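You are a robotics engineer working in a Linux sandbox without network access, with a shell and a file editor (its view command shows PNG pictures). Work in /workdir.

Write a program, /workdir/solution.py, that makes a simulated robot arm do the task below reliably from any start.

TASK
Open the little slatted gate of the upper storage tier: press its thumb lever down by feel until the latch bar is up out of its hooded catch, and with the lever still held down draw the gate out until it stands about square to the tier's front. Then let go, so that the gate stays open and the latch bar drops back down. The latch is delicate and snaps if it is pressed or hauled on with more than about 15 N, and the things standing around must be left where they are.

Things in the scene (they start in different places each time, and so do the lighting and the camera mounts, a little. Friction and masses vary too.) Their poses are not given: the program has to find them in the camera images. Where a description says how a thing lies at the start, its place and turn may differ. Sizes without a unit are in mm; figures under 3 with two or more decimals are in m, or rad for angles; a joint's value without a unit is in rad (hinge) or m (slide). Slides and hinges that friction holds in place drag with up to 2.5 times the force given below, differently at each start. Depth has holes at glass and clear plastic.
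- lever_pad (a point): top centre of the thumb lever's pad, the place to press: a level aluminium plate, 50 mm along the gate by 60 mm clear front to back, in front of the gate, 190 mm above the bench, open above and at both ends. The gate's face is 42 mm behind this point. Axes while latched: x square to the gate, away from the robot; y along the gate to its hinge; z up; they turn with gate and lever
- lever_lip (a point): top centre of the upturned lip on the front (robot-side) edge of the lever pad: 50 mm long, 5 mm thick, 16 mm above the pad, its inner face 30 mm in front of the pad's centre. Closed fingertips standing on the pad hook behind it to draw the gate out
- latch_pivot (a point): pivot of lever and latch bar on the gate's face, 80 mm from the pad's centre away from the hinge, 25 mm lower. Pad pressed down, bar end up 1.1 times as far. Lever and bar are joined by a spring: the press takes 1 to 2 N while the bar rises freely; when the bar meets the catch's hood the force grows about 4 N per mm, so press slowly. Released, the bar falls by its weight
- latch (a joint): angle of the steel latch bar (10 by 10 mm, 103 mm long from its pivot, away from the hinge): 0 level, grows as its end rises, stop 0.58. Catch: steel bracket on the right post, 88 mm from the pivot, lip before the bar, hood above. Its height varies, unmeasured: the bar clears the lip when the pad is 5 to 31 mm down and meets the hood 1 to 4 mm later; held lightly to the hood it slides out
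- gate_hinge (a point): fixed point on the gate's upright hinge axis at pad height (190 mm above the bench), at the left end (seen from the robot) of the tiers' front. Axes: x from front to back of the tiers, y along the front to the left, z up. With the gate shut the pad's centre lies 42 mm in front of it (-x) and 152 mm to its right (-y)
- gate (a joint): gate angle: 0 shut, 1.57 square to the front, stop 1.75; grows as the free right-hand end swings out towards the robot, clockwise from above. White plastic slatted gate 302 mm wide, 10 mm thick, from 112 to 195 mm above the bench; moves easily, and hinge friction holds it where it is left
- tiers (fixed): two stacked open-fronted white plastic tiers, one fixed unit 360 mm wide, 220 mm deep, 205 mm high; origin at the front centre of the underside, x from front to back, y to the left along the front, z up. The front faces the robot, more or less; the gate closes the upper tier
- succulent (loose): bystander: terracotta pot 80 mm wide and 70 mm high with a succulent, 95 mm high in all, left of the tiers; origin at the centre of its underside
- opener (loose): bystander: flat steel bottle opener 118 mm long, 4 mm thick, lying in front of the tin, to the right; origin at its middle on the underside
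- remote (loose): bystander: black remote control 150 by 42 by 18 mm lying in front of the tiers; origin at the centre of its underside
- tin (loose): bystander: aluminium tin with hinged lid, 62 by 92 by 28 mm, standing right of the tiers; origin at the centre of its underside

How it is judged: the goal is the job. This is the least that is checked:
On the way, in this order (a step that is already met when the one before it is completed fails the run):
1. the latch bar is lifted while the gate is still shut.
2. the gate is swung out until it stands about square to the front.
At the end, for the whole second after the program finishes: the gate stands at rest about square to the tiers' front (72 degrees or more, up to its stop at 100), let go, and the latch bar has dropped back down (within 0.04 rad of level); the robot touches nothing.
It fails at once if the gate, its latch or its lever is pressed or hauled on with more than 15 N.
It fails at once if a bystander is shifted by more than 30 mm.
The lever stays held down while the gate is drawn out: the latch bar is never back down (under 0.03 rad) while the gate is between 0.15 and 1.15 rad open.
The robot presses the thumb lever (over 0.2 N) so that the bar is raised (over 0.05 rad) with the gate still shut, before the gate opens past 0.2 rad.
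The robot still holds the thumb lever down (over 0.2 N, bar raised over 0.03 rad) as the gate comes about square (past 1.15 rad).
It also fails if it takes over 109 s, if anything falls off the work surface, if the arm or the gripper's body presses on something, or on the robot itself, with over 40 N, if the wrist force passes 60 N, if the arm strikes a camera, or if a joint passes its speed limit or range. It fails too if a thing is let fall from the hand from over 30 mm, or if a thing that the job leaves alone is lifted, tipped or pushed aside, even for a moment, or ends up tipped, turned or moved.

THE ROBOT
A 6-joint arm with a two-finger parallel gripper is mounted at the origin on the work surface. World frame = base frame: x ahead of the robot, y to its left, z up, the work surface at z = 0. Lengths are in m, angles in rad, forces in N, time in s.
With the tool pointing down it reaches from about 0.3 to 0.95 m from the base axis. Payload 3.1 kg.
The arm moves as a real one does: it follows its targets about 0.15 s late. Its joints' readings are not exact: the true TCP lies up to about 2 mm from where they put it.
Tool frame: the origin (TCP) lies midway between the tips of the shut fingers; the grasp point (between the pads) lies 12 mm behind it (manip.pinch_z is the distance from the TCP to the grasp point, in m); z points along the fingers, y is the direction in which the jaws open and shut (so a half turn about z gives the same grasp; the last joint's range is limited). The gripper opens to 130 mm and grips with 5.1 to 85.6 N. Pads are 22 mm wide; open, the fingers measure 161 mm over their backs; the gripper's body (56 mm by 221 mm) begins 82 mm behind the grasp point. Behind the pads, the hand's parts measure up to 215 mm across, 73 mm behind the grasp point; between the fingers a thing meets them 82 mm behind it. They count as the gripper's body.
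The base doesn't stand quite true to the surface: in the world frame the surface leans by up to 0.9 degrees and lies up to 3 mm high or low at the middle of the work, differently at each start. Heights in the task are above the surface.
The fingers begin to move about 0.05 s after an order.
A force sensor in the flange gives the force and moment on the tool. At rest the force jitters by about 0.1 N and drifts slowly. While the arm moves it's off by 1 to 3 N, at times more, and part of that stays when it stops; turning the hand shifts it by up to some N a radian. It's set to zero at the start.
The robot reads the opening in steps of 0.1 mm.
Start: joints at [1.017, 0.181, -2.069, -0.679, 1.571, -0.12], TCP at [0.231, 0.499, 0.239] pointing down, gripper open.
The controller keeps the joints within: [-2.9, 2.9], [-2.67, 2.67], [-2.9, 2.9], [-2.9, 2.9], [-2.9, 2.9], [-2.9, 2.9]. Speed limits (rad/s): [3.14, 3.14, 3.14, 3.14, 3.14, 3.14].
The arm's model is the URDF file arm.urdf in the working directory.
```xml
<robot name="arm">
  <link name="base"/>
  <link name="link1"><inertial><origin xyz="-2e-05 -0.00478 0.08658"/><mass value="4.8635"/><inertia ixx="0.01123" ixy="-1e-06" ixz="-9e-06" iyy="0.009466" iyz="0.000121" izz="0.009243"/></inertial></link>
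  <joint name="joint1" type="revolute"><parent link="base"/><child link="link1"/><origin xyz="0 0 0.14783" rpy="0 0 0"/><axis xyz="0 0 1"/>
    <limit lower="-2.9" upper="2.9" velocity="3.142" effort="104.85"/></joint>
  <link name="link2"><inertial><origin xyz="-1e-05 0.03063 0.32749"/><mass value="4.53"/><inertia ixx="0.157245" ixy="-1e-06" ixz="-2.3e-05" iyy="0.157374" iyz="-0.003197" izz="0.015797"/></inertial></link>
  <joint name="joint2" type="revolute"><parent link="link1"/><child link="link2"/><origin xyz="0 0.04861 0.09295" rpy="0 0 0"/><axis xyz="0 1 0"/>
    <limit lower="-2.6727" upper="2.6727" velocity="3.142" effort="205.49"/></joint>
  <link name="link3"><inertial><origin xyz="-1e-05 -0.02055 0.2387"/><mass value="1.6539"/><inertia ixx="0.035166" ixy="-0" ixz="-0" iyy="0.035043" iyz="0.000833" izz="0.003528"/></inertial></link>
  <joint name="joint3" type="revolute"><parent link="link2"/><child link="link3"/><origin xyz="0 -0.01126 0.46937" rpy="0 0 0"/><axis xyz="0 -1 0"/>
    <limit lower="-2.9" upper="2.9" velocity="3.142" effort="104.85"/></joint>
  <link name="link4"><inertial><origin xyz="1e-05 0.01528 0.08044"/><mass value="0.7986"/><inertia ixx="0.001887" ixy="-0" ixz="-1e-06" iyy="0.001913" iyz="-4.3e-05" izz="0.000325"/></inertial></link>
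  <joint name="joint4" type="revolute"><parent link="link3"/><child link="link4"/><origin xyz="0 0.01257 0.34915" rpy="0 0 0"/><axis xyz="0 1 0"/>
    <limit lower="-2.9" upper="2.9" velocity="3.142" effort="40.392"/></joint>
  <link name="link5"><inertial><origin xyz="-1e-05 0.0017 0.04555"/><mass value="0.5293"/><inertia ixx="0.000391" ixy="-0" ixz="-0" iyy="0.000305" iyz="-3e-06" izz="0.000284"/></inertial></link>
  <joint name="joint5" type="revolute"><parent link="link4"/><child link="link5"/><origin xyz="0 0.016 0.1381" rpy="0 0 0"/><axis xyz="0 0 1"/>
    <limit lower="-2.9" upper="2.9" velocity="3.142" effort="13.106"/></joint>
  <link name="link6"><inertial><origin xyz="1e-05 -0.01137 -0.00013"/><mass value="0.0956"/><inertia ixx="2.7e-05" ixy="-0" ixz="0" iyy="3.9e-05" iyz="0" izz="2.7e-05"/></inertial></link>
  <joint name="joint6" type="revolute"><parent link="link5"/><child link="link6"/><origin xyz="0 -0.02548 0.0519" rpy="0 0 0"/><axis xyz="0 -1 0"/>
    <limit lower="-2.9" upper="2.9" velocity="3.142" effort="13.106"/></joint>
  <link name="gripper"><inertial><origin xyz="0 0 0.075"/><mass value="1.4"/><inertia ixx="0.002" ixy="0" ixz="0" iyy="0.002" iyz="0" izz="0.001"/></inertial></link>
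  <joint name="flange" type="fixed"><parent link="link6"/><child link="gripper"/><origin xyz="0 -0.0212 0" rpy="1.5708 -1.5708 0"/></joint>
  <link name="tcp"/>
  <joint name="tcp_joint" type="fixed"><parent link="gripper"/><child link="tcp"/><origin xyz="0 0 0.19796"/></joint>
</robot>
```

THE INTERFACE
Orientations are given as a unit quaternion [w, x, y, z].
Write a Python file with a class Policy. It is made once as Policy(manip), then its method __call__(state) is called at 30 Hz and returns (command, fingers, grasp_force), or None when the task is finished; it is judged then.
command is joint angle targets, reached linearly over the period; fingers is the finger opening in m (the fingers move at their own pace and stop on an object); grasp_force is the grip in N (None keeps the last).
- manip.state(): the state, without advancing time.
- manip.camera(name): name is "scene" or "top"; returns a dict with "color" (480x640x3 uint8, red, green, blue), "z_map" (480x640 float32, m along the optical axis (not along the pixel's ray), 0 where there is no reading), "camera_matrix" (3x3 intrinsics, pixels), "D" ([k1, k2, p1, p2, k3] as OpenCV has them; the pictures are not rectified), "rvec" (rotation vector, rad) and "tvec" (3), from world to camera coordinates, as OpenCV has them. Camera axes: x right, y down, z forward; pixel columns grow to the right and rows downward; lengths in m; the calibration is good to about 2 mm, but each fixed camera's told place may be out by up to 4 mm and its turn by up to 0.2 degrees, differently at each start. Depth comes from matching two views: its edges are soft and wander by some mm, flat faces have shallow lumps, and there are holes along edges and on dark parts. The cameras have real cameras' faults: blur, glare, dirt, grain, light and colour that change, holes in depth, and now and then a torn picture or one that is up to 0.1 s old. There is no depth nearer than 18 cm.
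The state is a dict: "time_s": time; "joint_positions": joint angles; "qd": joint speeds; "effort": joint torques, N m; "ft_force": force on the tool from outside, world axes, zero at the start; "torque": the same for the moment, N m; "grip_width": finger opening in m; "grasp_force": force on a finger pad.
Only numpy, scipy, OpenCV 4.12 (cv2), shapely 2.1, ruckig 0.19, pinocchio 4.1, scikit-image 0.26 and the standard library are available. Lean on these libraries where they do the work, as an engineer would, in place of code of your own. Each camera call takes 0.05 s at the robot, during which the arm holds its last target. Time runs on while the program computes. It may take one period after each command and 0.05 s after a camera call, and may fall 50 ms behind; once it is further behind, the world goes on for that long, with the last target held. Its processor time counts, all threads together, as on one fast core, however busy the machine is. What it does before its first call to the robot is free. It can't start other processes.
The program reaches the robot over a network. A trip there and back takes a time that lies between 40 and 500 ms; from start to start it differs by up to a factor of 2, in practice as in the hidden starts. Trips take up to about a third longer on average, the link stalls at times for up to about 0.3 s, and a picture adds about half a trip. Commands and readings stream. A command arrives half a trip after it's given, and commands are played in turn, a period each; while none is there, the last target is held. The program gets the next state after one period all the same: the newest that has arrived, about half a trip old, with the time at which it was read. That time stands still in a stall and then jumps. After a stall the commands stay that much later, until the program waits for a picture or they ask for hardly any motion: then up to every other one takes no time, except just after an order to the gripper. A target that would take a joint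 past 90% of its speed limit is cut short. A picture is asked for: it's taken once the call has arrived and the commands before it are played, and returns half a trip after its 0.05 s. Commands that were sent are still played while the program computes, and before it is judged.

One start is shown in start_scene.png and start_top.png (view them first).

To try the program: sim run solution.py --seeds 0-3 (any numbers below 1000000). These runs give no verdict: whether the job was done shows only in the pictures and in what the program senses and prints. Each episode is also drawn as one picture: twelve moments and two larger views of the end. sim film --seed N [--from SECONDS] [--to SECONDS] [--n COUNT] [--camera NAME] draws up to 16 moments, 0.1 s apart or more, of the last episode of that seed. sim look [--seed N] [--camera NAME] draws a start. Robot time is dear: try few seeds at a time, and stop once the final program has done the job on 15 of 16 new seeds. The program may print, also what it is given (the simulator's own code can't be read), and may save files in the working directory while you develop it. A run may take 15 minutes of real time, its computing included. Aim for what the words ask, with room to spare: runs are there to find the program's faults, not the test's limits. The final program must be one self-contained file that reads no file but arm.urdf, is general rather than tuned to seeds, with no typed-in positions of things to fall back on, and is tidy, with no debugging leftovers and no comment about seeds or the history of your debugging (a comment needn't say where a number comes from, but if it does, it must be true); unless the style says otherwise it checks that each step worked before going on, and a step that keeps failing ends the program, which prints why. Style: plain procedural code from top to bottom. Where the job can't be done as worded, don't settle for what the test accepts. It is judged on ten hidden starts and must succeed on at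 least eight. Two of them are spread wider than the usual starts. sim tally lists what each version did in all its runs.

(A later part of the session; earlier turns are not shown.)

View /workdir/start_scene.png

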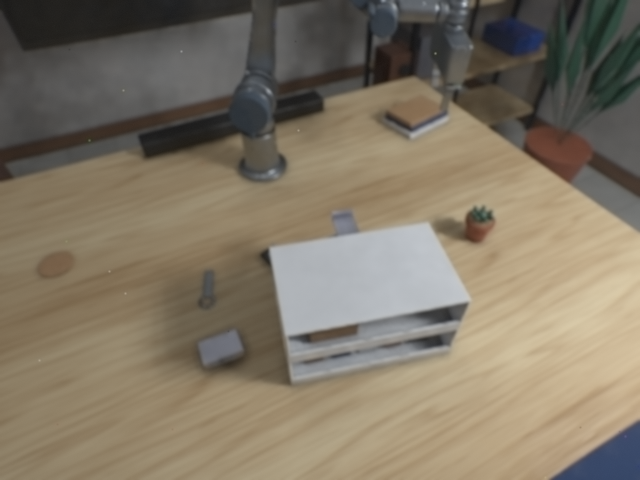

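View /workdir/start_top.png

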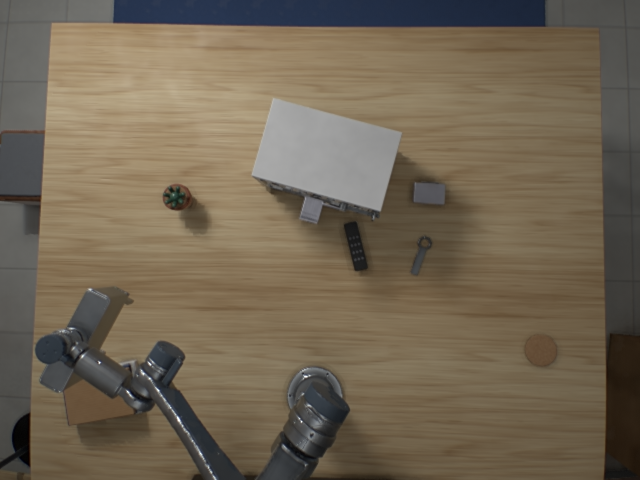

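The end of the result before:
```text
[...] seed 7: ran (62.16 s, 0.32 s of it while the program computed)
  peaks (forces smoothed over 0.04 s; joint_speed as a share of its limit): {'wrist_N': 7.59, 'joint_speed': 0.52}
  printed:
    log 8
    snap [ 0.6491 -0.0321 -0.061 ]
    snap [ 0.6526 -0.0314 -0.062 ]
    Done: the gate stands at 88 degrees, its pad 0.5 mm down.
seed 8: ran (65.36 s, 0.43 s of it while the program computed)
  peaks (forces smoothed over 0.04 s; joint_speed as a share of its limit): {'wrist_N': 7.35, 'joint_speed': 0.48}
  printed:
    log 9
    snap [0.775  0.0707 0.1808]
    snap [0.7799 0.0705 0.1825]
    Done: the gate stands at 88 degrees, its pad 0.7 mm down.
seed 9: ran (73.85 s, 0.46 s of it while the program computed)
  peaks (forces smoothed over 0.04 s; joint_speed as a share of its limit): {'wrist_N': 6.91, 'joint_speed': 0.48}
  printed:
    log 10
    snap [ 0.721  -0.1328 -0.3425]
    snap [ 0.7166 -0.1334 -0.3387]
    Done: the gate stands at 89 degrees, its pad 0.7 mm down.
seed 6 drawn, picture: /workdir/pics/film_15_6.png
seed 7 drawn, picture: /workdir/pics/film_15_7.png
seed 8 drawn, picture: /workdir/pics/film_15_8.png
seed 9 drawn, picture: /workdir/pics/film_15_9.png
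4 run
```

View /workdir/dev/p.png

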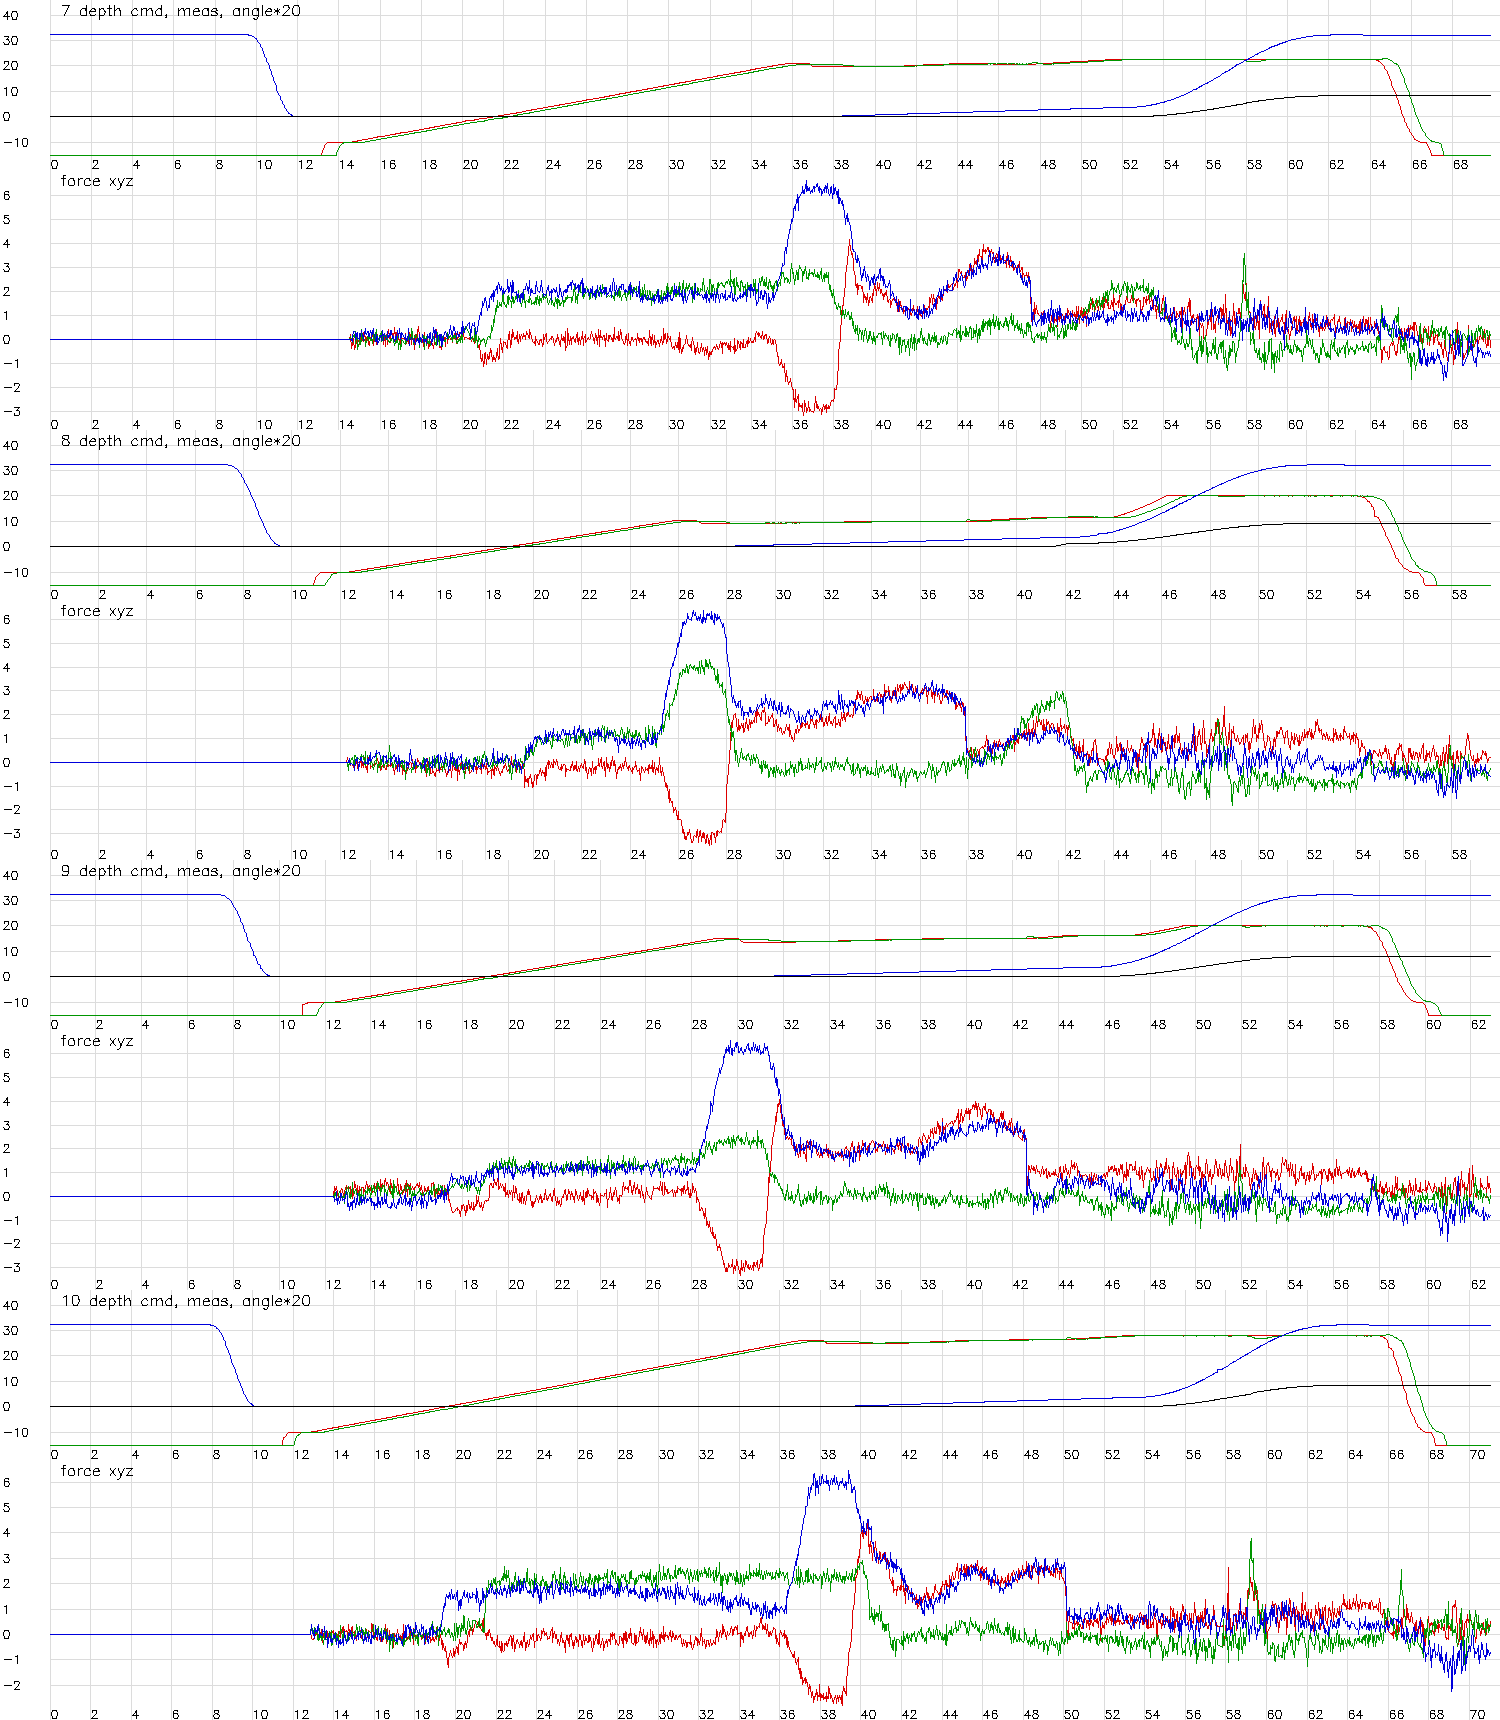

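```bash
cd /workdir; cat > dev/hold.py <<'E'
import numpy as np,sys
np.set_printoptions(precision=2,suppress=True,linewidth=170)
for k in sys.argv[1:]:
    L=np.loadtxt(f'dev/log{k}.txt');L=L[L[:,0]>20];z=L[-12:,6:9].mean(0)
    f=lambda a,b:L[(L[:,1]>a)&(L[:,1]<b)&(L[:,2]>.015),6:9].mean(0)-z
    print(k,'zero',z,'mid',f(.75,1.1),'past1.15',f(1.25,1.45),'end',f(1.605,1.7))
E
python dev/hold.py 2 3 4 5 7 8 9 10; sim film --seed 8 --from 48 --to 63 --n 6 --camera scene
```

```text
2 zero [ 0.06  0.55 -0.66] mid [ 1.01 -0.66  1.3 ] past1.15 [ 0.63 -1.12  1.47] end [ 0.66 -1.09  1.35]
3 zero [ 0.39  0.19 -0.55] mid [ 0.72 -0.41  0.61] past1.15 [ 0.35 -0.81  1.01] end [ 0.69 -0.65  0.73]
4 zero [ 0.25 -0.16 -0.73] mid [ 0.57 -0.27  1.01] past1.15 [1.15 0.59 0.91] end [ 0.81 -0.39  0.71]
5 zero [ 0.17  0.16 -0.52] mid [ 0.58 -0.96  1.08] past1.15 [ 1.02 -0.22  0.98] end [ 0.85 -0.94  1.17]
7 zero [-0.02  0.23 -0.59] mid [ 1.06 -0.28  1.29] past1.15 [ 0.88 -0.85  1.41] end [ 0.67 -0.65  1.05]
8 zero [ 0.27 -0.44 -0.35] mid [ 0.56 -0.29  0.66] past1.15 [ 0.78 -0.29  0.52] end [ 0.9  -0.42  0.27]
9 zero [ 0.36 -0.01 -0.81] mid [ 0.7  -0.43  0.85] past1.15 [ 0.53 -0.13  0.81] end [ 0.59 -0.55  0.72]
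10 zero [ 0.24  0.3  -0.75] mid [ 0.63 -0.04  1.27] past1.15 [ 0.39 -0.91  1.61] end [ 0.83 -0.57  1.15]
picture: /workdir/pics/part_0_8.png
```

View /workdir/pics/part_0_8.png

```bash
cd /workdir; cat solution.py
```

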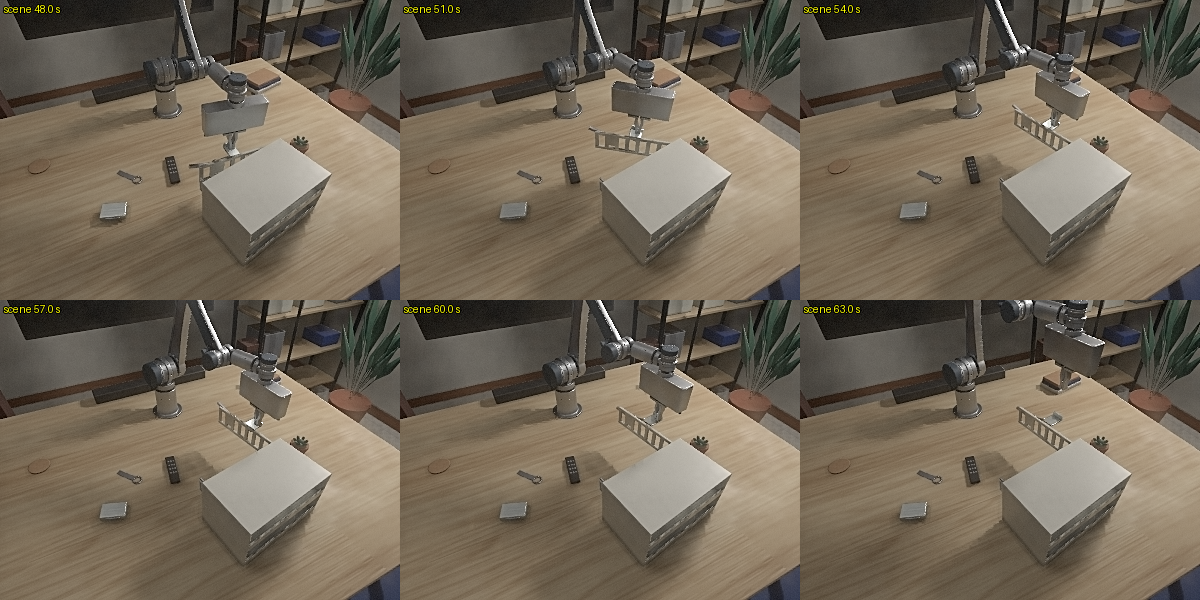

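```text
"""Open the latched gate of the upper tier: press its lever by feel, swing it out, let go.

The hand's place is given in the gate's terms: `angle` about the hinge, `depth` below the
pad's rest level and `inset` along the gate towards the hinge. Units are m, rad, N and s.
"""
from collections import deque
from types import SimpleNamespace

import cv2
import numpy as np
import pinocchio as pin
from scipy import ndimage, optimize, special

DT = 1 / 30
CAMERAS = ("top", "scene")
JOINT_LIMITS = np.array([2.9, 2.67, 2.9, 2.9, 2.9, 2.9])
GRIP_FORCE = 25.0

TIERS_HALF = np.array([0.110, 0.180])
TIERS_HEIGHT = 0.205
PAD_HEIGHT = 0.190
PAD_HALF = np.array([0.030, 0.025])
PAD = np.array([-0.042, -0.152, 0.0])  # the pad's centre, from the hinge
STAND = PAD + [-0.009, 0.0, 0.0]       # where the fingertips land, 10 mm clear of the lip
RADIUS = np.linalg.norm(STAND)
HOOD_STIFFNESS = 4000.0

HOVER_DEPTH = -0.100
TARE_DEPTH = -0.010
MAX_DEPTH = 0.045
CARRY_DEPTH = 0.020    # least depth for the swing, once the bar has left the hood
PRESS_SPEED = 0.0015
PULL_SPEED = 0.0020
HOOD_FORCE = 4.0       # a press above this means that the bar has met the hood
HOLD_FORCE = 2.8       # keeps the bar lightly against the hood
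HOLD_GAIN = 1.0        # per second; low, as the readings come late
MAX_SINK = 0.0035
SNAG_FORCE = 7.0       # a pull above this means that the bar is still caught
WEDGE_FORCE = 2.5      # drag along the gate that the hand gives way to
MAX_FORCE = 11.0
FREE_ANGLE = 0.18      # hand angle by which the bar has passed the catch's lip
OPEN_ANGLE = 1.61      # the gate trails the hand a little, by the gap to the pad's lip
SWING_INSET = 0.008
MAX_INSET = 0.016


class StepFailed(Exception):
    """A step did not work and the job cannot go on."""


def turn(angle):
    """Rotation about z."""
    return pin.rpy.rpyToMatrix(0.0, 0.0, float(angle))


# ---------------------------------------------------------------- seeing

def look(manip, name, count):
    """Median of several pictures from one camera, with each pixel's ray and world point."""
    shots = [manip.camera(name) for _ in range(count)]
    view = SimpleNamespace(**{key: np.asarray(shots[0][key], float)
                              for key in ("camera_matrix", "D", "rvec", "tvec")})
    view.colour = np.median([s["color"] for s in shots], axis=0).astype(np.float32)
    depths = np.ma.masked_equal([s["z_map"] for s in shots], 0)
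    depth = np.ma.median(depths, axis=0).filled(np.nan)
    pixels = np.dstack(np.indices(depth.shape, dtype=float)[::-1])
    flat = cv2.undistortPoints(pixels.reshape(-1, 1, 2), view.camera_matrix, view.D)
    rotation = cv2.Rodrigues(view.rvec)[0]
    view.eye = -rotation.T @ view.tvec
    view.rays = np.dstack([flat.reshape(pixels.shape), np.ones(depth.shape)]) @ rotation
    view.points = view.eye + view.rays * depth[..., None]
    return view


def fit_bench(view):
    """The bench as a plane z = a x + b y + c; returns (a, b, c)."""
    points = view.points[::4, ::4].reshape(-1, 3)
    points = points[(points[:, 0] > 0.1) & (np.hypot(points[:, 0], points[:, 1]) < 1.0)]
    design = np.c_[points[:, :2], np.ones(len(points))]
    plane = np.zeros(3)
    for band in (0.025, 0.010, 0.005):
        near = abs(design @ plane - points[:, 2]) < band
        plane = np.linalg.lstsq(design[near], points[near, 2], rcond=None)[0]
    return plane


def outside_top(pose, xy):
    """Signed distance of points from the outline of the tiers' top at pose (x, y, yaw)."""
    return (abs((xy - pose[:2]) @ turn(pose[2])[:2, :2]) - TIERS_HALF).max(axis=-1)


def top_from_depth(view, bench):
    """Pose (x, y, yaw) of the tiers' top in the depth map, or None if nothing there fits."""
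    normal = np.r_[-bench[:2], 1.0]
    above = view.points @ normal - bench[2] - TIERS_HEIGHT
    reach = (TIERS_HEIGHT + bench[2] - view.eye @ normal) / (view.rays @ normal)
    xy = view.eye[:2] + view.rays[..., :2] * reach[..., None]
    on_bench = (xy[..., 0] > 0.2) & (np.linalg.norm(xy, axis=2) < 1.2)
    level = (on_bench & (abs(above) < 0.009)).astype(np.uint8)
    level = cv2.morphologyEx(level, cv2.MORPH_OPEN, np.ones((5, 5)))
    count, labels, stats, _ = cv2.connectedComponentsWithStats(cv2.dilate(level, np.ones((9, 9))))
    if count < 2:
        return None
    top = (labels == 1 + stats[1:, cv2.CC_STAT_AREA].argmax()) & (level > 0)
    centre, sides, degrees = cv2.minAreaRect(xy[top].astype(np.float32))
    yaw = np.radians(degrees + 90 * (sides[0] > sides[1]))
    pose = np.r_[centre, (yaw + np.pi / 2) % np.pi - np.pi / 2]

    near = (outside_top(pose, xy) < 0.05) & (above < 0.02)
    xy, is_top = xy[near][::3], above[near][::3] > -0.009
    fit = np.r_[pose, 0.0]  # the last term takes up the swelling or shrinking of depth edges
    for softness in (0.008, 0.002):
        fit = optimize.least_squares(
            lambda p: special.expit((p[3] - outside_top(p, xy)) / softness) - is_top,
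            fit, max_nfev=20).x
    inside = outside_top(fit, xy) < fit[3]
    if abs(fit[3]) > 0.012 or (inside & is_top).sum() < 0.85 * (inside | is_top).sum():
        return None
    return fit[:3]


def snap_to_edges(view, bench, pose):
    """The top's pose refined on its colour edges (truer than depth edges), or None."""
    along = np.linspace(-0.9, 0.9, 40)[:, None]
    sides = np.array([[1, 0], [0, 1], [-1, 0], [0, -1]])
    rim = np.vstack([(side + along * side[::-1]) * TIERS_HALF for side in sides])
    outward = np.repeat(sides, len(along), axis=0)
    offsets = np.linspace(-0.011, 0.011, 45)
    xy = (rim[:, None] + outward[:, None] * offsets[:, None]) @ turn(pose[2])[:2, :2].T + pose[:2]
    points = np.dstack([xy, xy @ bench[:2] + bench[2] + TIERS_HEIGHT])
    pixels = cv2.projectPoints(points.reshape(-1, 3), view.rvec, view.tvec,
                               view.camera_matrix, view.D)[0]
    profiles = cv2.remap(view.colour, pixels.reshape(xy.shape).astype(np.float32), None,
                         cv2.INTER_CUBIC)
    contrast = np.linalg.norm(ndimage.gaussian_filter1d(profiles, 3, axis=1, order=1), axis=2)
    seen = offsets[contrast.argmax(axis=1)]
    design = np.c_[outward, rim[:, 0] * outward[:, 1] - rim[:, 1] * outward[:, 0]]
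    fit = optimize.least_squares(lambda p: (design @ p - seen) / 0.0015, np.zeros(3), loss="cauchy")
    if np.mean(abs(fit.fun) < 1.5) < 0.55:
        return None
    return pose + turn(pose[2]) @ fit.x


def find_hinge(manip):
    """World pose of the hinge frame, averaged over the cameras that see the tiers."""
    for _ in range(3):
        views = [look(manip, name, 3) for name in CAMERAS]
        benches = [fit_bench(view) for view in views]
        guesses = [top_from_depth(view, bench) for view, bench in zip(views, benches)]
        found = []
        for view, bench, own in zip(views, benches, guesses):
            for guess in [own] + guesses:
                pose = None if guess is None else snap_to_edges(view, bench, guess)
                if pose is not None:
                    found.append(np.r_[pose, bench])
                    break
        if found and np.all(np.ptp(found, axis=0)[:3] < [0.025, 0.025, 0.05]):
            break
    else:
        raise StepFailed("the cameras give no clear pose for the tiers")
    x, y, yaw, a, b, c = np.mean(found, axis=0)
    axes = pin.exp3(np.array([b, -a, 0.0])) @ turn(yaw)
    top = np.array([x, y, a * x + b * y + c + TIERS_HEIGHT])
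    # The pad stands before the middle of the tiers' front.
    return pin.SE3(axes, top + axes @ [-TIERS_HALF[0], -PAD[1], PAD_HEIGHT - TIERS_HEIGHT])


def see_gate(manip, hinge):
    """The gate's angle, and how far the pad is below its rest level."""
    clouds = []
    for name in CAMERAS:
        view = look(manip, name, 1)
        bench = fit_bench(view)
        world = view.points[np.linalg.norm(view.points - hinge.translation, axis=2) < 0.31]
        local = (world - hinge.translation) @ hinge.rotation
        local[:, 2] = world[:, 2] - world[:, :2] @ bench[:2] - bench[2] - PAD_HEIGHT
        clouds.append(local[(local[:, 0] < -0.015) & (local[:, 2] > -0.07) & (local[:, 2] < 0.02)])
    points = np.vstack(clouds)

    def within(angle, centre, half):
        return np.all(abs(points[:, :2] @ turn(-angle)[:2, :2] - centre) < half, axis=1)

    angles = np.arange(0.0, 1.85, 0.01)
    hits = [np.sum(within(a, PAD[:2], PAD_HALF) | within(a, [0.005, -0.151], [0.007, 0.151]))
            for a in angles]
    angle = angles[ndimage.gaussian_filter1d(np.array(hits, float), 2).argmax()]
    on_pad = within(angle, PAD[:2], 0.7 * PAD_HALF)
    if on_pad.sum() < 20:
        raise StepFailed("the cameras do not show the lever, so the gate could not be checked")
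    return angle, -np.median(points[on_pad, 2])


# ---------------------------------------------------------------- moving and feeling

def tool_pose(arm, angle, depth, inset=0.0):
    """World pose of the tool, pointing down with its jaws along the gate."""
    gate = turn(-angle)
    return arm.hinge * pin.SE3(gate @ turn(arm.roll) @ np.diag([1.0, -1.0, -1.0]),
                               gate @ (STAND + [0.0, inset, -depth]))


def solve_joints(arm, pose, q):
    """Inverse kinematics by bounded Newton steps from q."""
    for _ in range(100):
        pin.framesForwardKinematics(arm.model, arm.data, q)
        error = pin.log6(arm.data.oMf[arm.tcp].actInv(pose)).vector
        if np.linalg.norm(error) < 1e-6:
            return (q + np.pi) % (2 * np.pi) - np.pi
        jacobian = pin.computeFrameJacobian(arm.model, arm.data, q, arm.tcp)
        step = np.linalg.lstsq(jacobian, error, rcond=1e-4)[0]
        q = q + step * min(1.0, 0.2 / abs(step).max())
    raise StepFailed("the lever is out of the arm's reach")


def ease(seconds):
    """Minimum-jerk progress from 0 to 1, one value a period."""
    s = np.linspace(0, 1, int(seconds / DT) + 2)[1:]
    return s ** 3 * (10 - 15 * s + 6 * s ** 2)


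def aim(arm, angle, depth):
    """Set the hand's target and return its joint angles."""
    arm.angle, arm.depth = angle, depth
    arm.q = solve_joints(arm, tool_pose(arm, angle, depth, arm.inset), arm.q)
    return arm.q


def glide(arm, angle, depth, seconds):
    """Move the target smoothly to an angle and a depth."""
    start = np.array([arm.angle, arm.depth])
    for s in ease(seconds):
        yield aim(arm, *(start + s * ([angle, depth] - start)))


def settle(arm):
    """Hold the target until the delayed readings show the arm at rest there."""
    for tick in range(round(4.0 / DT)):
        yield arm.q
        readings = np.array([state["joint_positions"] for state in arm.states])
        still = np.ptp(readings, axis=0).max() < 0.0005
        if tick * DT > 0.9 and still and abs(readings[-1] - arm.q).max() < 0.02:
            return
    raise StepFailed("the arm does not come to rest at its target")


def hand_place(arm):
    """The hand's angle and depth by the newest joint readings."""
    pin.framesForwardKinematics(arm.model, arm.data, np.asarray(arm.states[-1]["joint_positions"]))
    x, y, z = arm.hinge.actInv(arm.data.oMf[arm.tcp]).translation
    return np.angle(complex(*STAND[:2]) / complex(x, y)), -z


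def sensed(arm, count):
    """Mean of the newest force readings, in the hinge frame."""
    return np.mean([s["ft_force"] for s in list(arm.states)[-count:]], axis=0) @ arm.hinge.rotation


def contact(arm, count=3):
    """Force on the fingertips in the gate's axes: x resists the pull, z the press."""
    return turn(hand_place(arm)[0]) @ (sensed(arm, count) - arm.fixed_bias) - arm.turning_bias


# ---------------------------------------------------------------- the job

def move_over_swing(arm):
    """Pick the hand's half turn that leaves room for the swing, and hover over its end."""
    start = np.array(arm.states[-1]["joint_positions"])
    for roll in (0.0, np.pi):
        arm.roll = roll
        path = [start - [0, 0, 0, 0, 0, roll]]
        for angle in np.linspace(0.0, OPEN_ANGLE, 5):
            path.append(solve_joints(arm, tool_pose(arm, angle, HOVER_DEPTH), path[-1]))
        if np.all(np.abs(path[1:]) < JOINT_LIMITS - 0.1):
            break
    else:
        raise StepFailed("the swing does not fit the joints' ranges")
    arm.q = path[-1]
    goal = aim(arm, OPEN_ANGLE, HOVER_DEPTH)
    for s in ease(3.0):
        yield start + s * (goal - start)
    yield from settle(arm)


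def approach_pad(arm):
    """Run the swing backwards in the air and stop just over the pad.

    Part of the force sensor's offset turns with the hand; the readings at both ends
    of the swing tell that part from the fixed one.
    """
    when_open = sensed(arm, 10)
    yield from glide(arm, 0.0, HOVER_DEPTH / 2, 2.5)
    yield from glide(arm, 0.0, TARE_DEPTH, 1.5)
    yield from settle(arm)
    if arm.states[-1]["grip_width"] > 0.005:
        raise StepFailed("the fingers did not shut")
    when_shut = sensed(arm, 10)
    change = (turn(-OPEN_ANGLE) - np.eye(3))[:2, :2]
    arm.turning_bias = np.r_[np.linalg.solve(change, (when_open - when_shut)[:2]), 0.0]
    arm.fixed_bias = when_shut - arm.turning_bias


def press_to_hood(arm):
    """Press until the bar meets the hood, then ease off to a light hold."""
    while contact(arm, 8)[2] < 0.9 * HOOD_FORCE:
        while True:
            if arm.depth > MAX_DEPTH:
                raise StepFailed("no hood was felt within the lever's travel")
            # Crawl while the readings trail far behind, to bound the overshoot.
            lead = arm.depth - hand_place(arm)[1]
            yield aim(arm, arm.angle, arm.depth + PRESS_SPEED * DT * (0.3 if lead > 0.001 else 1))
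            if contact(arm)[2] > HOOD_FORCE:
                break
        yield from settle(arm)
    excess = contact(arm, 8)[2] - HOLD_FORCE
    yield from glide(arm, arm.angle, hand_place(arm)[1] - excess / HOOD_STIFFNESS, 0.3)


def draw_from_catch(arm):
    """Creep outwards until the bar has passed the catch's lip; False if it snags.

    Sliding to the pad's lip takes the fingertips down the tilted pad, so the depth
    follows the force to keep the bar against the hood.
    """
    start_angle, start_depth = arm.angle, arm.depth
    while arm.angle < FREE_ANGLE:
        force = contact(arm)
        if force[0] > SNAG_FORCE or np.linalg.norm(force) > MAX_FORCE:
            return False
        # Crawl if the hand is held back, but only once the joints have broken loose.
        under_way = (arm.angle - start_angle) * RADIUS > 0.004
        lead = (arm.angle - hand_place(arm)[0]) * RADIUS
        step = PULL_SPEED * DT * (0.3 if under_way and lead > 0.0017 else 1)
        sink = HOLD_GAIN * DT * (HOLD_FORCE - force[2]) / HOOD_STIFFNESS
        depth = np.clip(arm.depth + sink, start_depth, start_depth + MAX_SINK)
        yield aim(arm, arm.angle + step / RADIUS, depth)
    return True


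def unlatch(arm):
    """Lift the bar and draw it out of the catch; after a snag, unload it and press anew."""
    for _ in range(3):
        yield from press_to_hood(arm)
        if (yield from draw_from_catch(arm)):
            return
        print("The bar snagged in its catch; easing off.")
        slack = max(0.0, hand_place(arm)[0] - 0.003 / RADIUS)
        yield from glide(arm, slack, arm.depth, 0.2)
        yield from glide(arm, slack, arm.depth - 0.002, 0.5)
        yield from settle(arm)
    raise StepFailed("the latch bar keeps snagging in its catch")


def swing_open(arm):
    """Carry the pressed lever round the hinge.

    Fingertips that slip away from the hinge wedge against the lip, so the path
    spirals a little towards it, and more so if they drag all the same.
    """
    start = arm.angle
    depths = [arm.depth, max(arm.depth, CARRY_DEPTH)]
    for s in ease(11.0):
        force = contact(arm, 5)
        if np.linalg.norm(force) > MAX_FORCE:
            raise StepFailed("the gate resists being swung out")
        angle = start + s * (OPEN_ANGLE - start)
        spiral = SWING_INSET * (angle - arm.angle) / (OPEN_ANGLE - start)
        give = PULL_SPEED * DT if force[1] > WEDGE_FORCE else 0.0
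        arm.inset = min(arm.inset + spiral + give, MAX_INSET)
        yield aim(arm, angle, np.interp(angle, [0.3, 0.7], depths))
    yield from settle(arm)


def let_go(arm):
    """Unload the lip, let the lever rise gently under the fingertips, and lift clear."""
    angle = max(0.0, arm.angle - 0.015)
    yield from glide(arm, angle, arm.depth, 0.5)
    yield from glide(arm, angle, TARE_DEPTH, 2.5)
    yield from glide(arm, angle, 1.5 * HOVER_DEPTH, 2.0)
    yield from settle(arm)


def open_gate(manip, arm):
    """The whole job, as one joint target a period."""
    arm.hinge = find_hinge(manip)
    yield from move_over_swing(arm)
    yield from approach_pad(arm)
    try:
        yield from unlatch(arm)
        yield from swing_open(arm)
    except StepFailed:
        yield from let_go(arm)
        raise
    yield from let_go(arm)
    angle, sag = see_gate(manip, arm.hinge)
    outcome = f"the gate stands at {np.degrees(angle):.0f} degrees, its pad {1000 * sag:.1f} mm down"
    if angle < np.radians(75) or sag > 0.004:
        raise StepFailed(outcome)
    print(f"Done: {outcome}.")


class Policy:
    def __init__(self, manip):
        model = pin.buildModelFromUrdf("arm.urdf")
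        self.arm = SimpleNamespace(model=model, data=model.createData(), inset=0.0,
                                   tcp=model.getFrameId("tcp"), states=deque(maxlen=10))
        self.steps = open_gate(manip, self.arm)

    def __call__(self, state):
        states = self.arm.states
        if not states or state["time_s"] > states[-1]["time_s"]:
            states.append(state)
        try:
            return next(self.steps), 0.0, GRIP_FORCE
        except StopIteration:
            return None
        except StepFailed as failure:
            print(f"Stopped: {failure}.")
            return None
```

```bash
cd /workdir; python - <<'E'
s=open('solution.py').read()
a=s.index('    for tick in range(round(4.0');b=s.index('def hand_place')
s=s[:a]+'''    for tick in range(round(3.0 / DT)):
        yield arm.q
        readings = np.array([state["joint_positions"] for state in arm.states])
        arrived = abs(readings[-1] - arm.q).max() < 0.02
        if tick * DT > 0.9 and arrived and np.ptp(readings, axis=0).max() < 0.0005:
            break
    if not arrived:
        raise StepFailed("the arm does not reach its target")


'''+s[b:]
s=s.replace("MAX_SINK = 0.0035\n","MAX_SINK = 0.0035      # how much deeper that hold may take the hand\n")
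s=s.replace('f"the gate stands at {np.degrees(angle):.0f} degrees, its pad {1000 * sag:.1f} mm down"','f"gate at {np.degrees(angle):.0f} degrees, pad {1000 * abs(sag):.1f} mm from rest"')
open('solution.py','w').write(s)
E
cat > dev/reach.py <<'E'
import sys;sys.path.insert(0,'.')
import solution as S,numpy as np,pinocchio as pin,itertools
S.settle=lambda a:iter(())
R=[]
for x,y,yaw in itertools.product((.6,.72,.86),(-.3,0,.3),(-.7,-.35,0,.35,.7)):
    a=S.Policy(None).arm;a.states.append({'joint_positions':np.array([1.017,.181,-2.069,-.679,1.571,-.12])})
    a.hinge=pin.SE3(S.turn(yaw),np.array([x,y,.19])+S.turn(yaw)@[-.11,.152,0])
    try: Q=np.array(list(S.move_over_swing(a)));Q2=np.array(list(S.glide(a,0,-.05,2.5))+list(S.glide(a,0,.04,2))+list(S.glide(a,1.61,.04,3)))
    except S.StepFailed as e: print(x,y,yaw,e);continue
    z=[]
    for q in Q: pin.framesForwardKinematics(a.model,a.data,q);z.append(a.data.oMf[a.tcp].translation[2])
    Q=np.vstack([Q,Q2]);R.append([min(z),abs(np.diff(Q,axis=0)).max()*30,abs(Q).max(),a.roll])
print(len(R),np.min(R,0),np.max(R,0),sum(r[3]>0 for r in R))
E
python dev/reach.py; sim run solution.py --seeds 100-107
```

```text
0.86 0.3 -0.7 the lever is out of the arm's reach
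44 [0.23847757 1.1267022  2.06898183 0.        ] [0.23847929 1.77577348 2.84922079 3.14159265] 3
seed 100: ran (72.44 s, 0.39 s of it while the program computed)
  peaks (forces smoothed over 0.04 s; joint_speed as a share of its limit): {'wrist_N': 7.22, 'joint_speed': 0.49}
  printed:
    Done: gate at 88 degrees, pad 0.5 mm from rest.
seed 101: ran (77.38 s, 0.38 s of it while the program computed)
  peaks (forces smoothed over 0.04 s; joint_speed as a share of its limit): {'wrist_N': 7.86, 'joint_speed': 0.46}
  printed:
    Done: gate at 88 degrees, pad 1.9 mm from rest.
seed 102: ran (75.83 s, 0.38 s of it while the program computed)
  peaks (forces smoothed over 0.04 s; joint_speed as a share of its limit): {'wrist_N': 6.73, 'joint_speed': 0.49}
  printed:
    Done: gate at 88 degrees, pad 0.4 mm from rest.
seed 103: ran (67.58 s, 0.38 s of it while the program computed)
  peaks (forces smoothed over 0.04 s; joint_speed as a share of its limit): {'wrist_N': 8.09, 'joint_speed': 0.53}
  printed:
    Done: gate at 88 degrees, pad 2.2 mm from rest.
seed 104: ran (71.88 s, 0.33 s of it while the program computed)
  peaks (forces smoothed over 0.04 s; joint_speed as a share of its limit): {'wrist_N': 7.26, 'joint_speed': 0.49}
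  printed:
    Done: gate at 88 degrees, pad 0.6 mm from rest.
seed 105: ran (76.49 s, 0.27 s of it while the program computed)
  peaks (forces smoothed over 0.04 s; joint_speed as a share of its limit): {'wrist_N': 6.82, 'joint_speed': 0.48}
  printed:
    Done: gate at 88 degrees, pad 1.8 mm from rest.
seed 106: ran (66.84 s, 0.32 s of it while the program computed)
  peaks (forces smoothed over 0.04 s; joint_speed as a share of its limit): {'wrist_N': 7.47, 'joint_speed': 0.45}
  printed:
    Done: gate at 87 degrees, pad 0.7 mm from rest.
seed 107: ran (65.93 s, 0.31 s of it while the program computed)
  peaks (forces smoothed over 0.04 s; joint_speed as a share of its limit): {'wrist_N': 8.14, 'joint_speed': 0.48}
  printed:
    Done: gate at 87 degrees, pad 0.0 mm from rest.
seed 100 drawn, picture: /workdir/pics/film_23_100.png
seed 101 drawn, picture: /workdir/pics/film_23_101.png
seed 102 drawn, picture: /workdir/pics/film_23_102.png
seed 103 drawn, picture: /workdir/pics/film_23_103.png
seed 104 drawn, picture: /workdir/pics/film_23_104.png
seed 105 drawn, picture: /workdir/pics/film_23_105.png
seed 106 drawn, picture: /workdir/pics/film_23_106.png
seed 107 drawn, picture: /workdir/pics/film_23_107.png
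8 run
```

```bash
cd /workdir; sim run solution.py --seeds 108-115 | grep -v drawn; sim tally; python - <<'E'
import cv2,glob,numpy as np
T=[]
for s in range(100,116):
    im=cv2.imread(glob.glob(f'pics/film_*_{s}.png')[0])[675:,600:]
    im=cv2.resize(im,(480,360));cv2.putText(im,str(s),(10,345),0,.8,(0,0,255),2);T.append(im)
cv2.imwrite('dev/ends.png',np.vstack([np.hstack(T[i:i+4]) for i in range(0,16,4)]))
E
```

View /workdir/dev/ends.png

```text
seed 108: ran (67.24 s, 0.43 s of it while the program computed)
  peaks (forces smoothed over 0.04 s; joint_speed as a share of its limit): {'wrist_N': 7.49, 'joint_speed': 0.47}
  printed:
    Done: gate at 89 degrees, pad 0.2 mm from rest.
seed 109: ran (65.21 s, 0.38 s of it while the program computed)
  peaks (forces smoothed over 0.04 s; joint_speed as a share of its limit): {'wrist_N': 8.17, 'joint_speed': 0.48}
  printed:
    Done: gate at 89 degrees, pad 0.1 mm from rest.
seed 110: ran (63.08 s, 0.35 s of it while the program computed)
  peaks (forces smoothed over 0.04 s; joint_speed as a share of its limit): {'wrist_N': 7.88, 'joint_speed': 0.51}
  printed:
    Done: gate at 88 degrees, pad 0.2 mm from rest.
seed 111: ran (71.74 s, 0.38 s of it while the program computed)
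  peaks (forces smoothed over 0.04 s; joint_speed as a share of its limit): {'wrist_N': 8.63, 'joint_speed': 0.47}
  printed:
    Done: gate at 88 degrees, pad 0.7 mm from rest.
seed 112: ran (77.33 s, 0.35 s of it while the program computed)
  peaks (forces smoothed over 0.04 s; joint_speed as a share of its limit): {'wrist_N': 6.72, 'joint_speed': 0.49}
  printed:
    Done: gate at 88 degrees, pad 0.4 mm from rest.
seed 113: ran (69.65 s, 0.36 s of it while the program computed)
  peaks (forces smoothed over 0.04 s; joint_speed as a share of its limit): {'wrist_N': 7.19, 'joint_speed': 0.48}
  printed:
    Done: gate at 88 degrees, pad 0.5 mm from rest.
seed 114: ran (74.17 s, 0.35 s of it while the program computed)
  peaks (forces smoothed over 0.04 s; joint_speed as a share of its limit): {'wrist_N': 8.6, 'joint_speed': 0.45}
  printed:
    Done: gate at 88 degrees, pad 0.5 mm from rest.
seed 115: ran (68.48 s, 0.36 s of it while the program computed)
  peaks (forces smoothed over 0.04 s; joint_speed as a share of its limit): {'wrist_N': 7.61, 'joint_speed': 0.5}
  printed:
    Done: gate at 87 degrees, pad 0.6 mm from rest.
8 run
version 1, dev/cap.py: 4 runs, on seeds 0-3; peak wrist force 0 N, highest fall 0 mm, largest shift of a thing to be left alone 0 mm
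version 2, dev/logged.py: 2 runs, on seeds 0-1; peak wrist force 8 N, highest fall 0 mm, largest shift of a thing to be left alone 0 mm
version 3, dev/logged.py: 4 runs, on seeds 2-5; peak wrist force 8 N, highest fall 0 mm, largest shift of a thing to be left alone 0 mm
version 4, dev/snag.py: 1 runs, on seeds 2; peak wrist force 8 N, highest fall 0 mm, largest shift of a thing to be left alone 0 mm
version 5, dev/logged.py: 4 runs, on seeds 6-9; peak wrist force 8 N, highest fall 0 mm, largest shift of a thing to be left alone 0 mm
version 6, solution.py as it stands: 16 runs, on seeds 100-115; peak wrist force 9 N, highest fall 0 mm, largest shift of a thing to be left alone 0 mm
```

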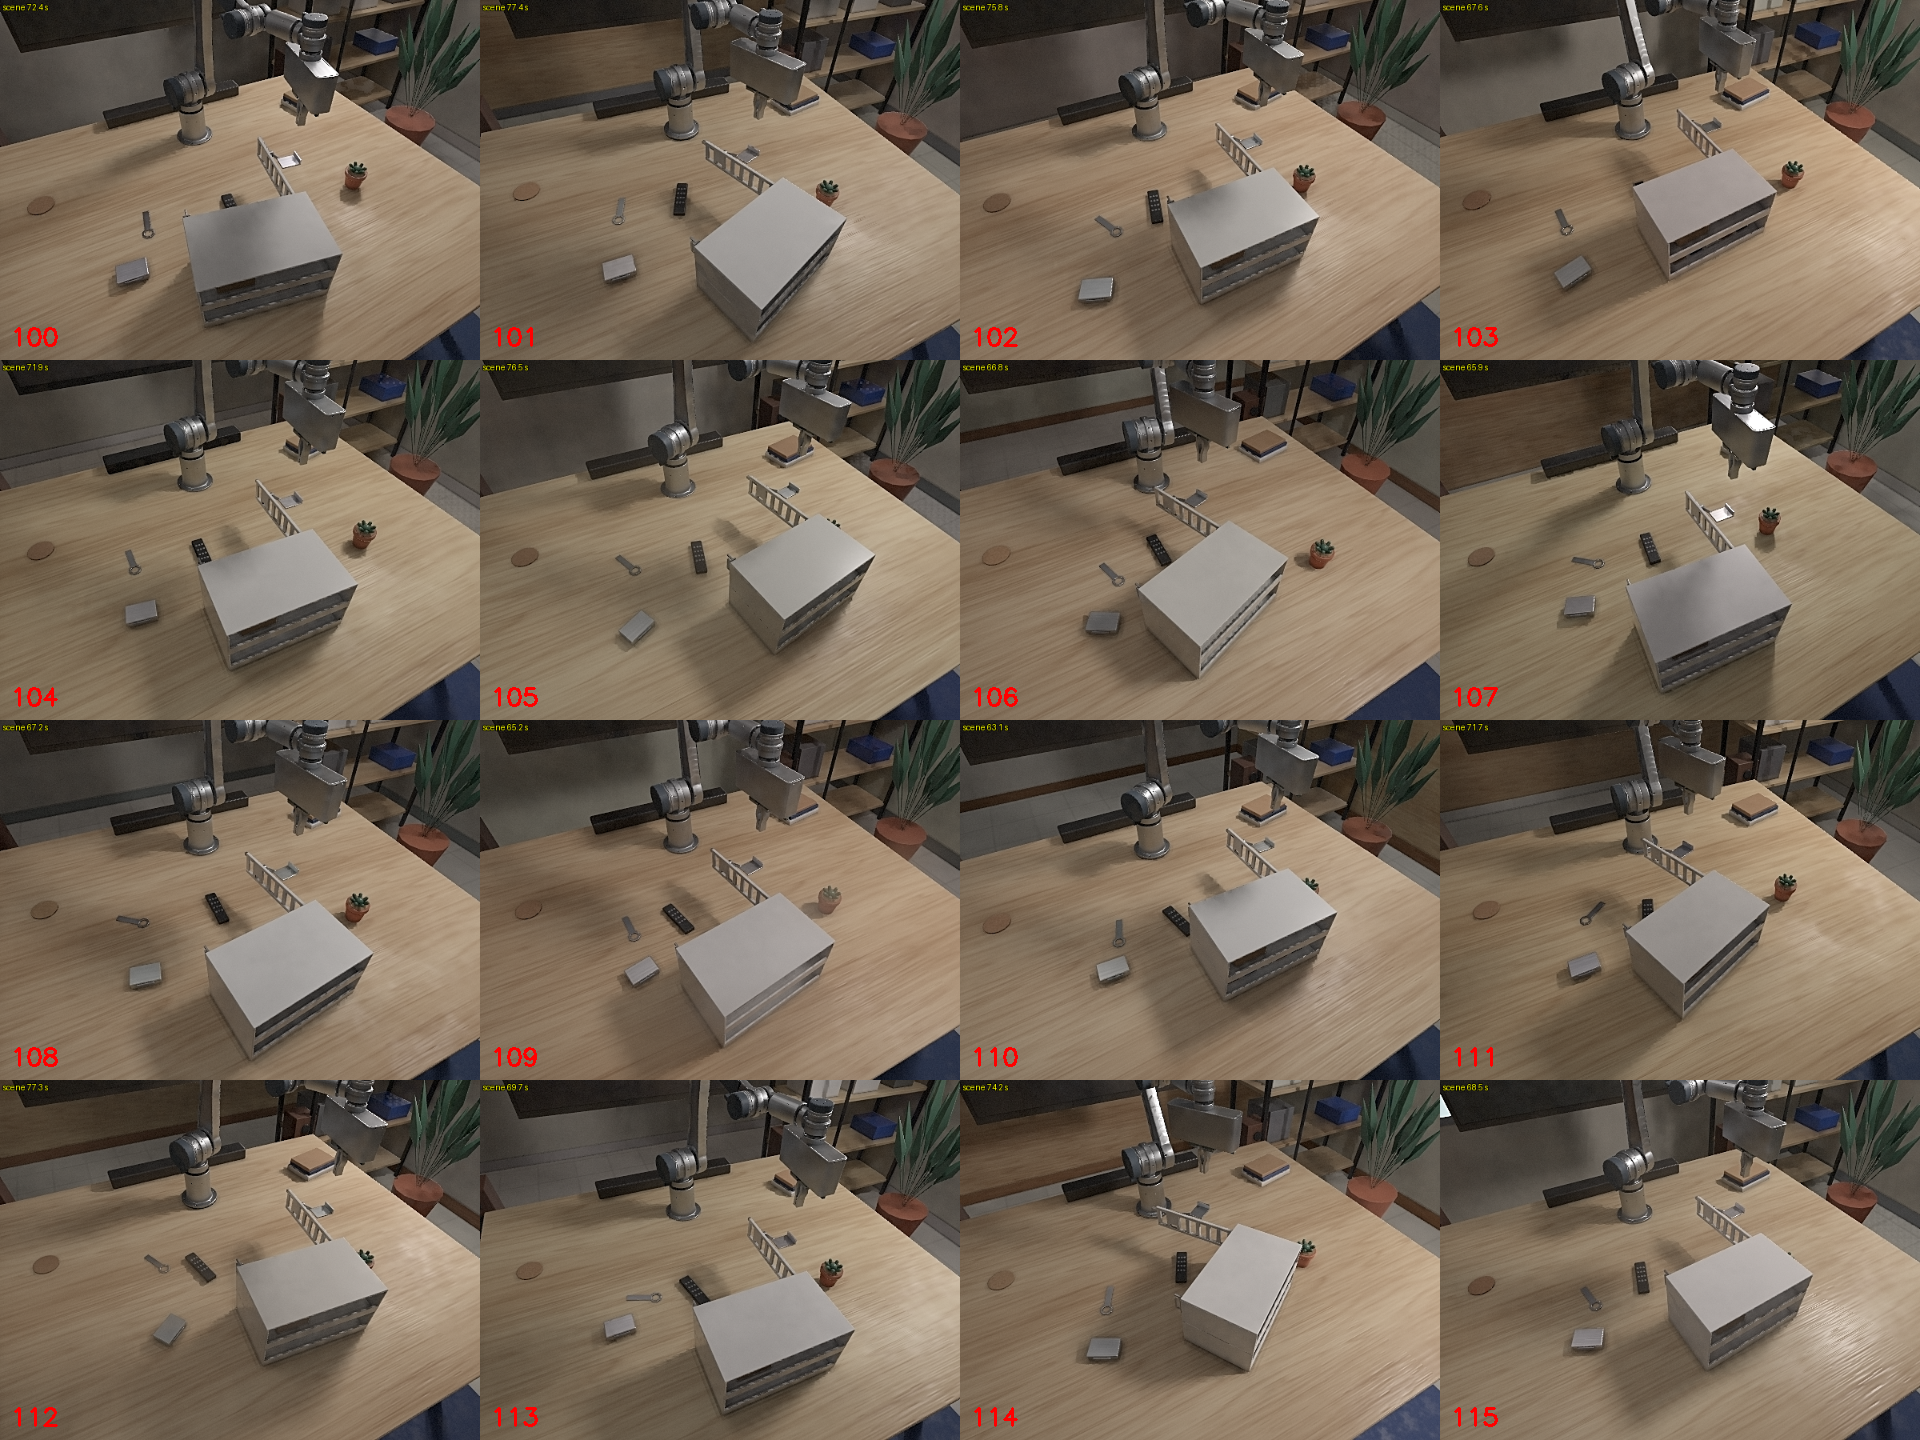

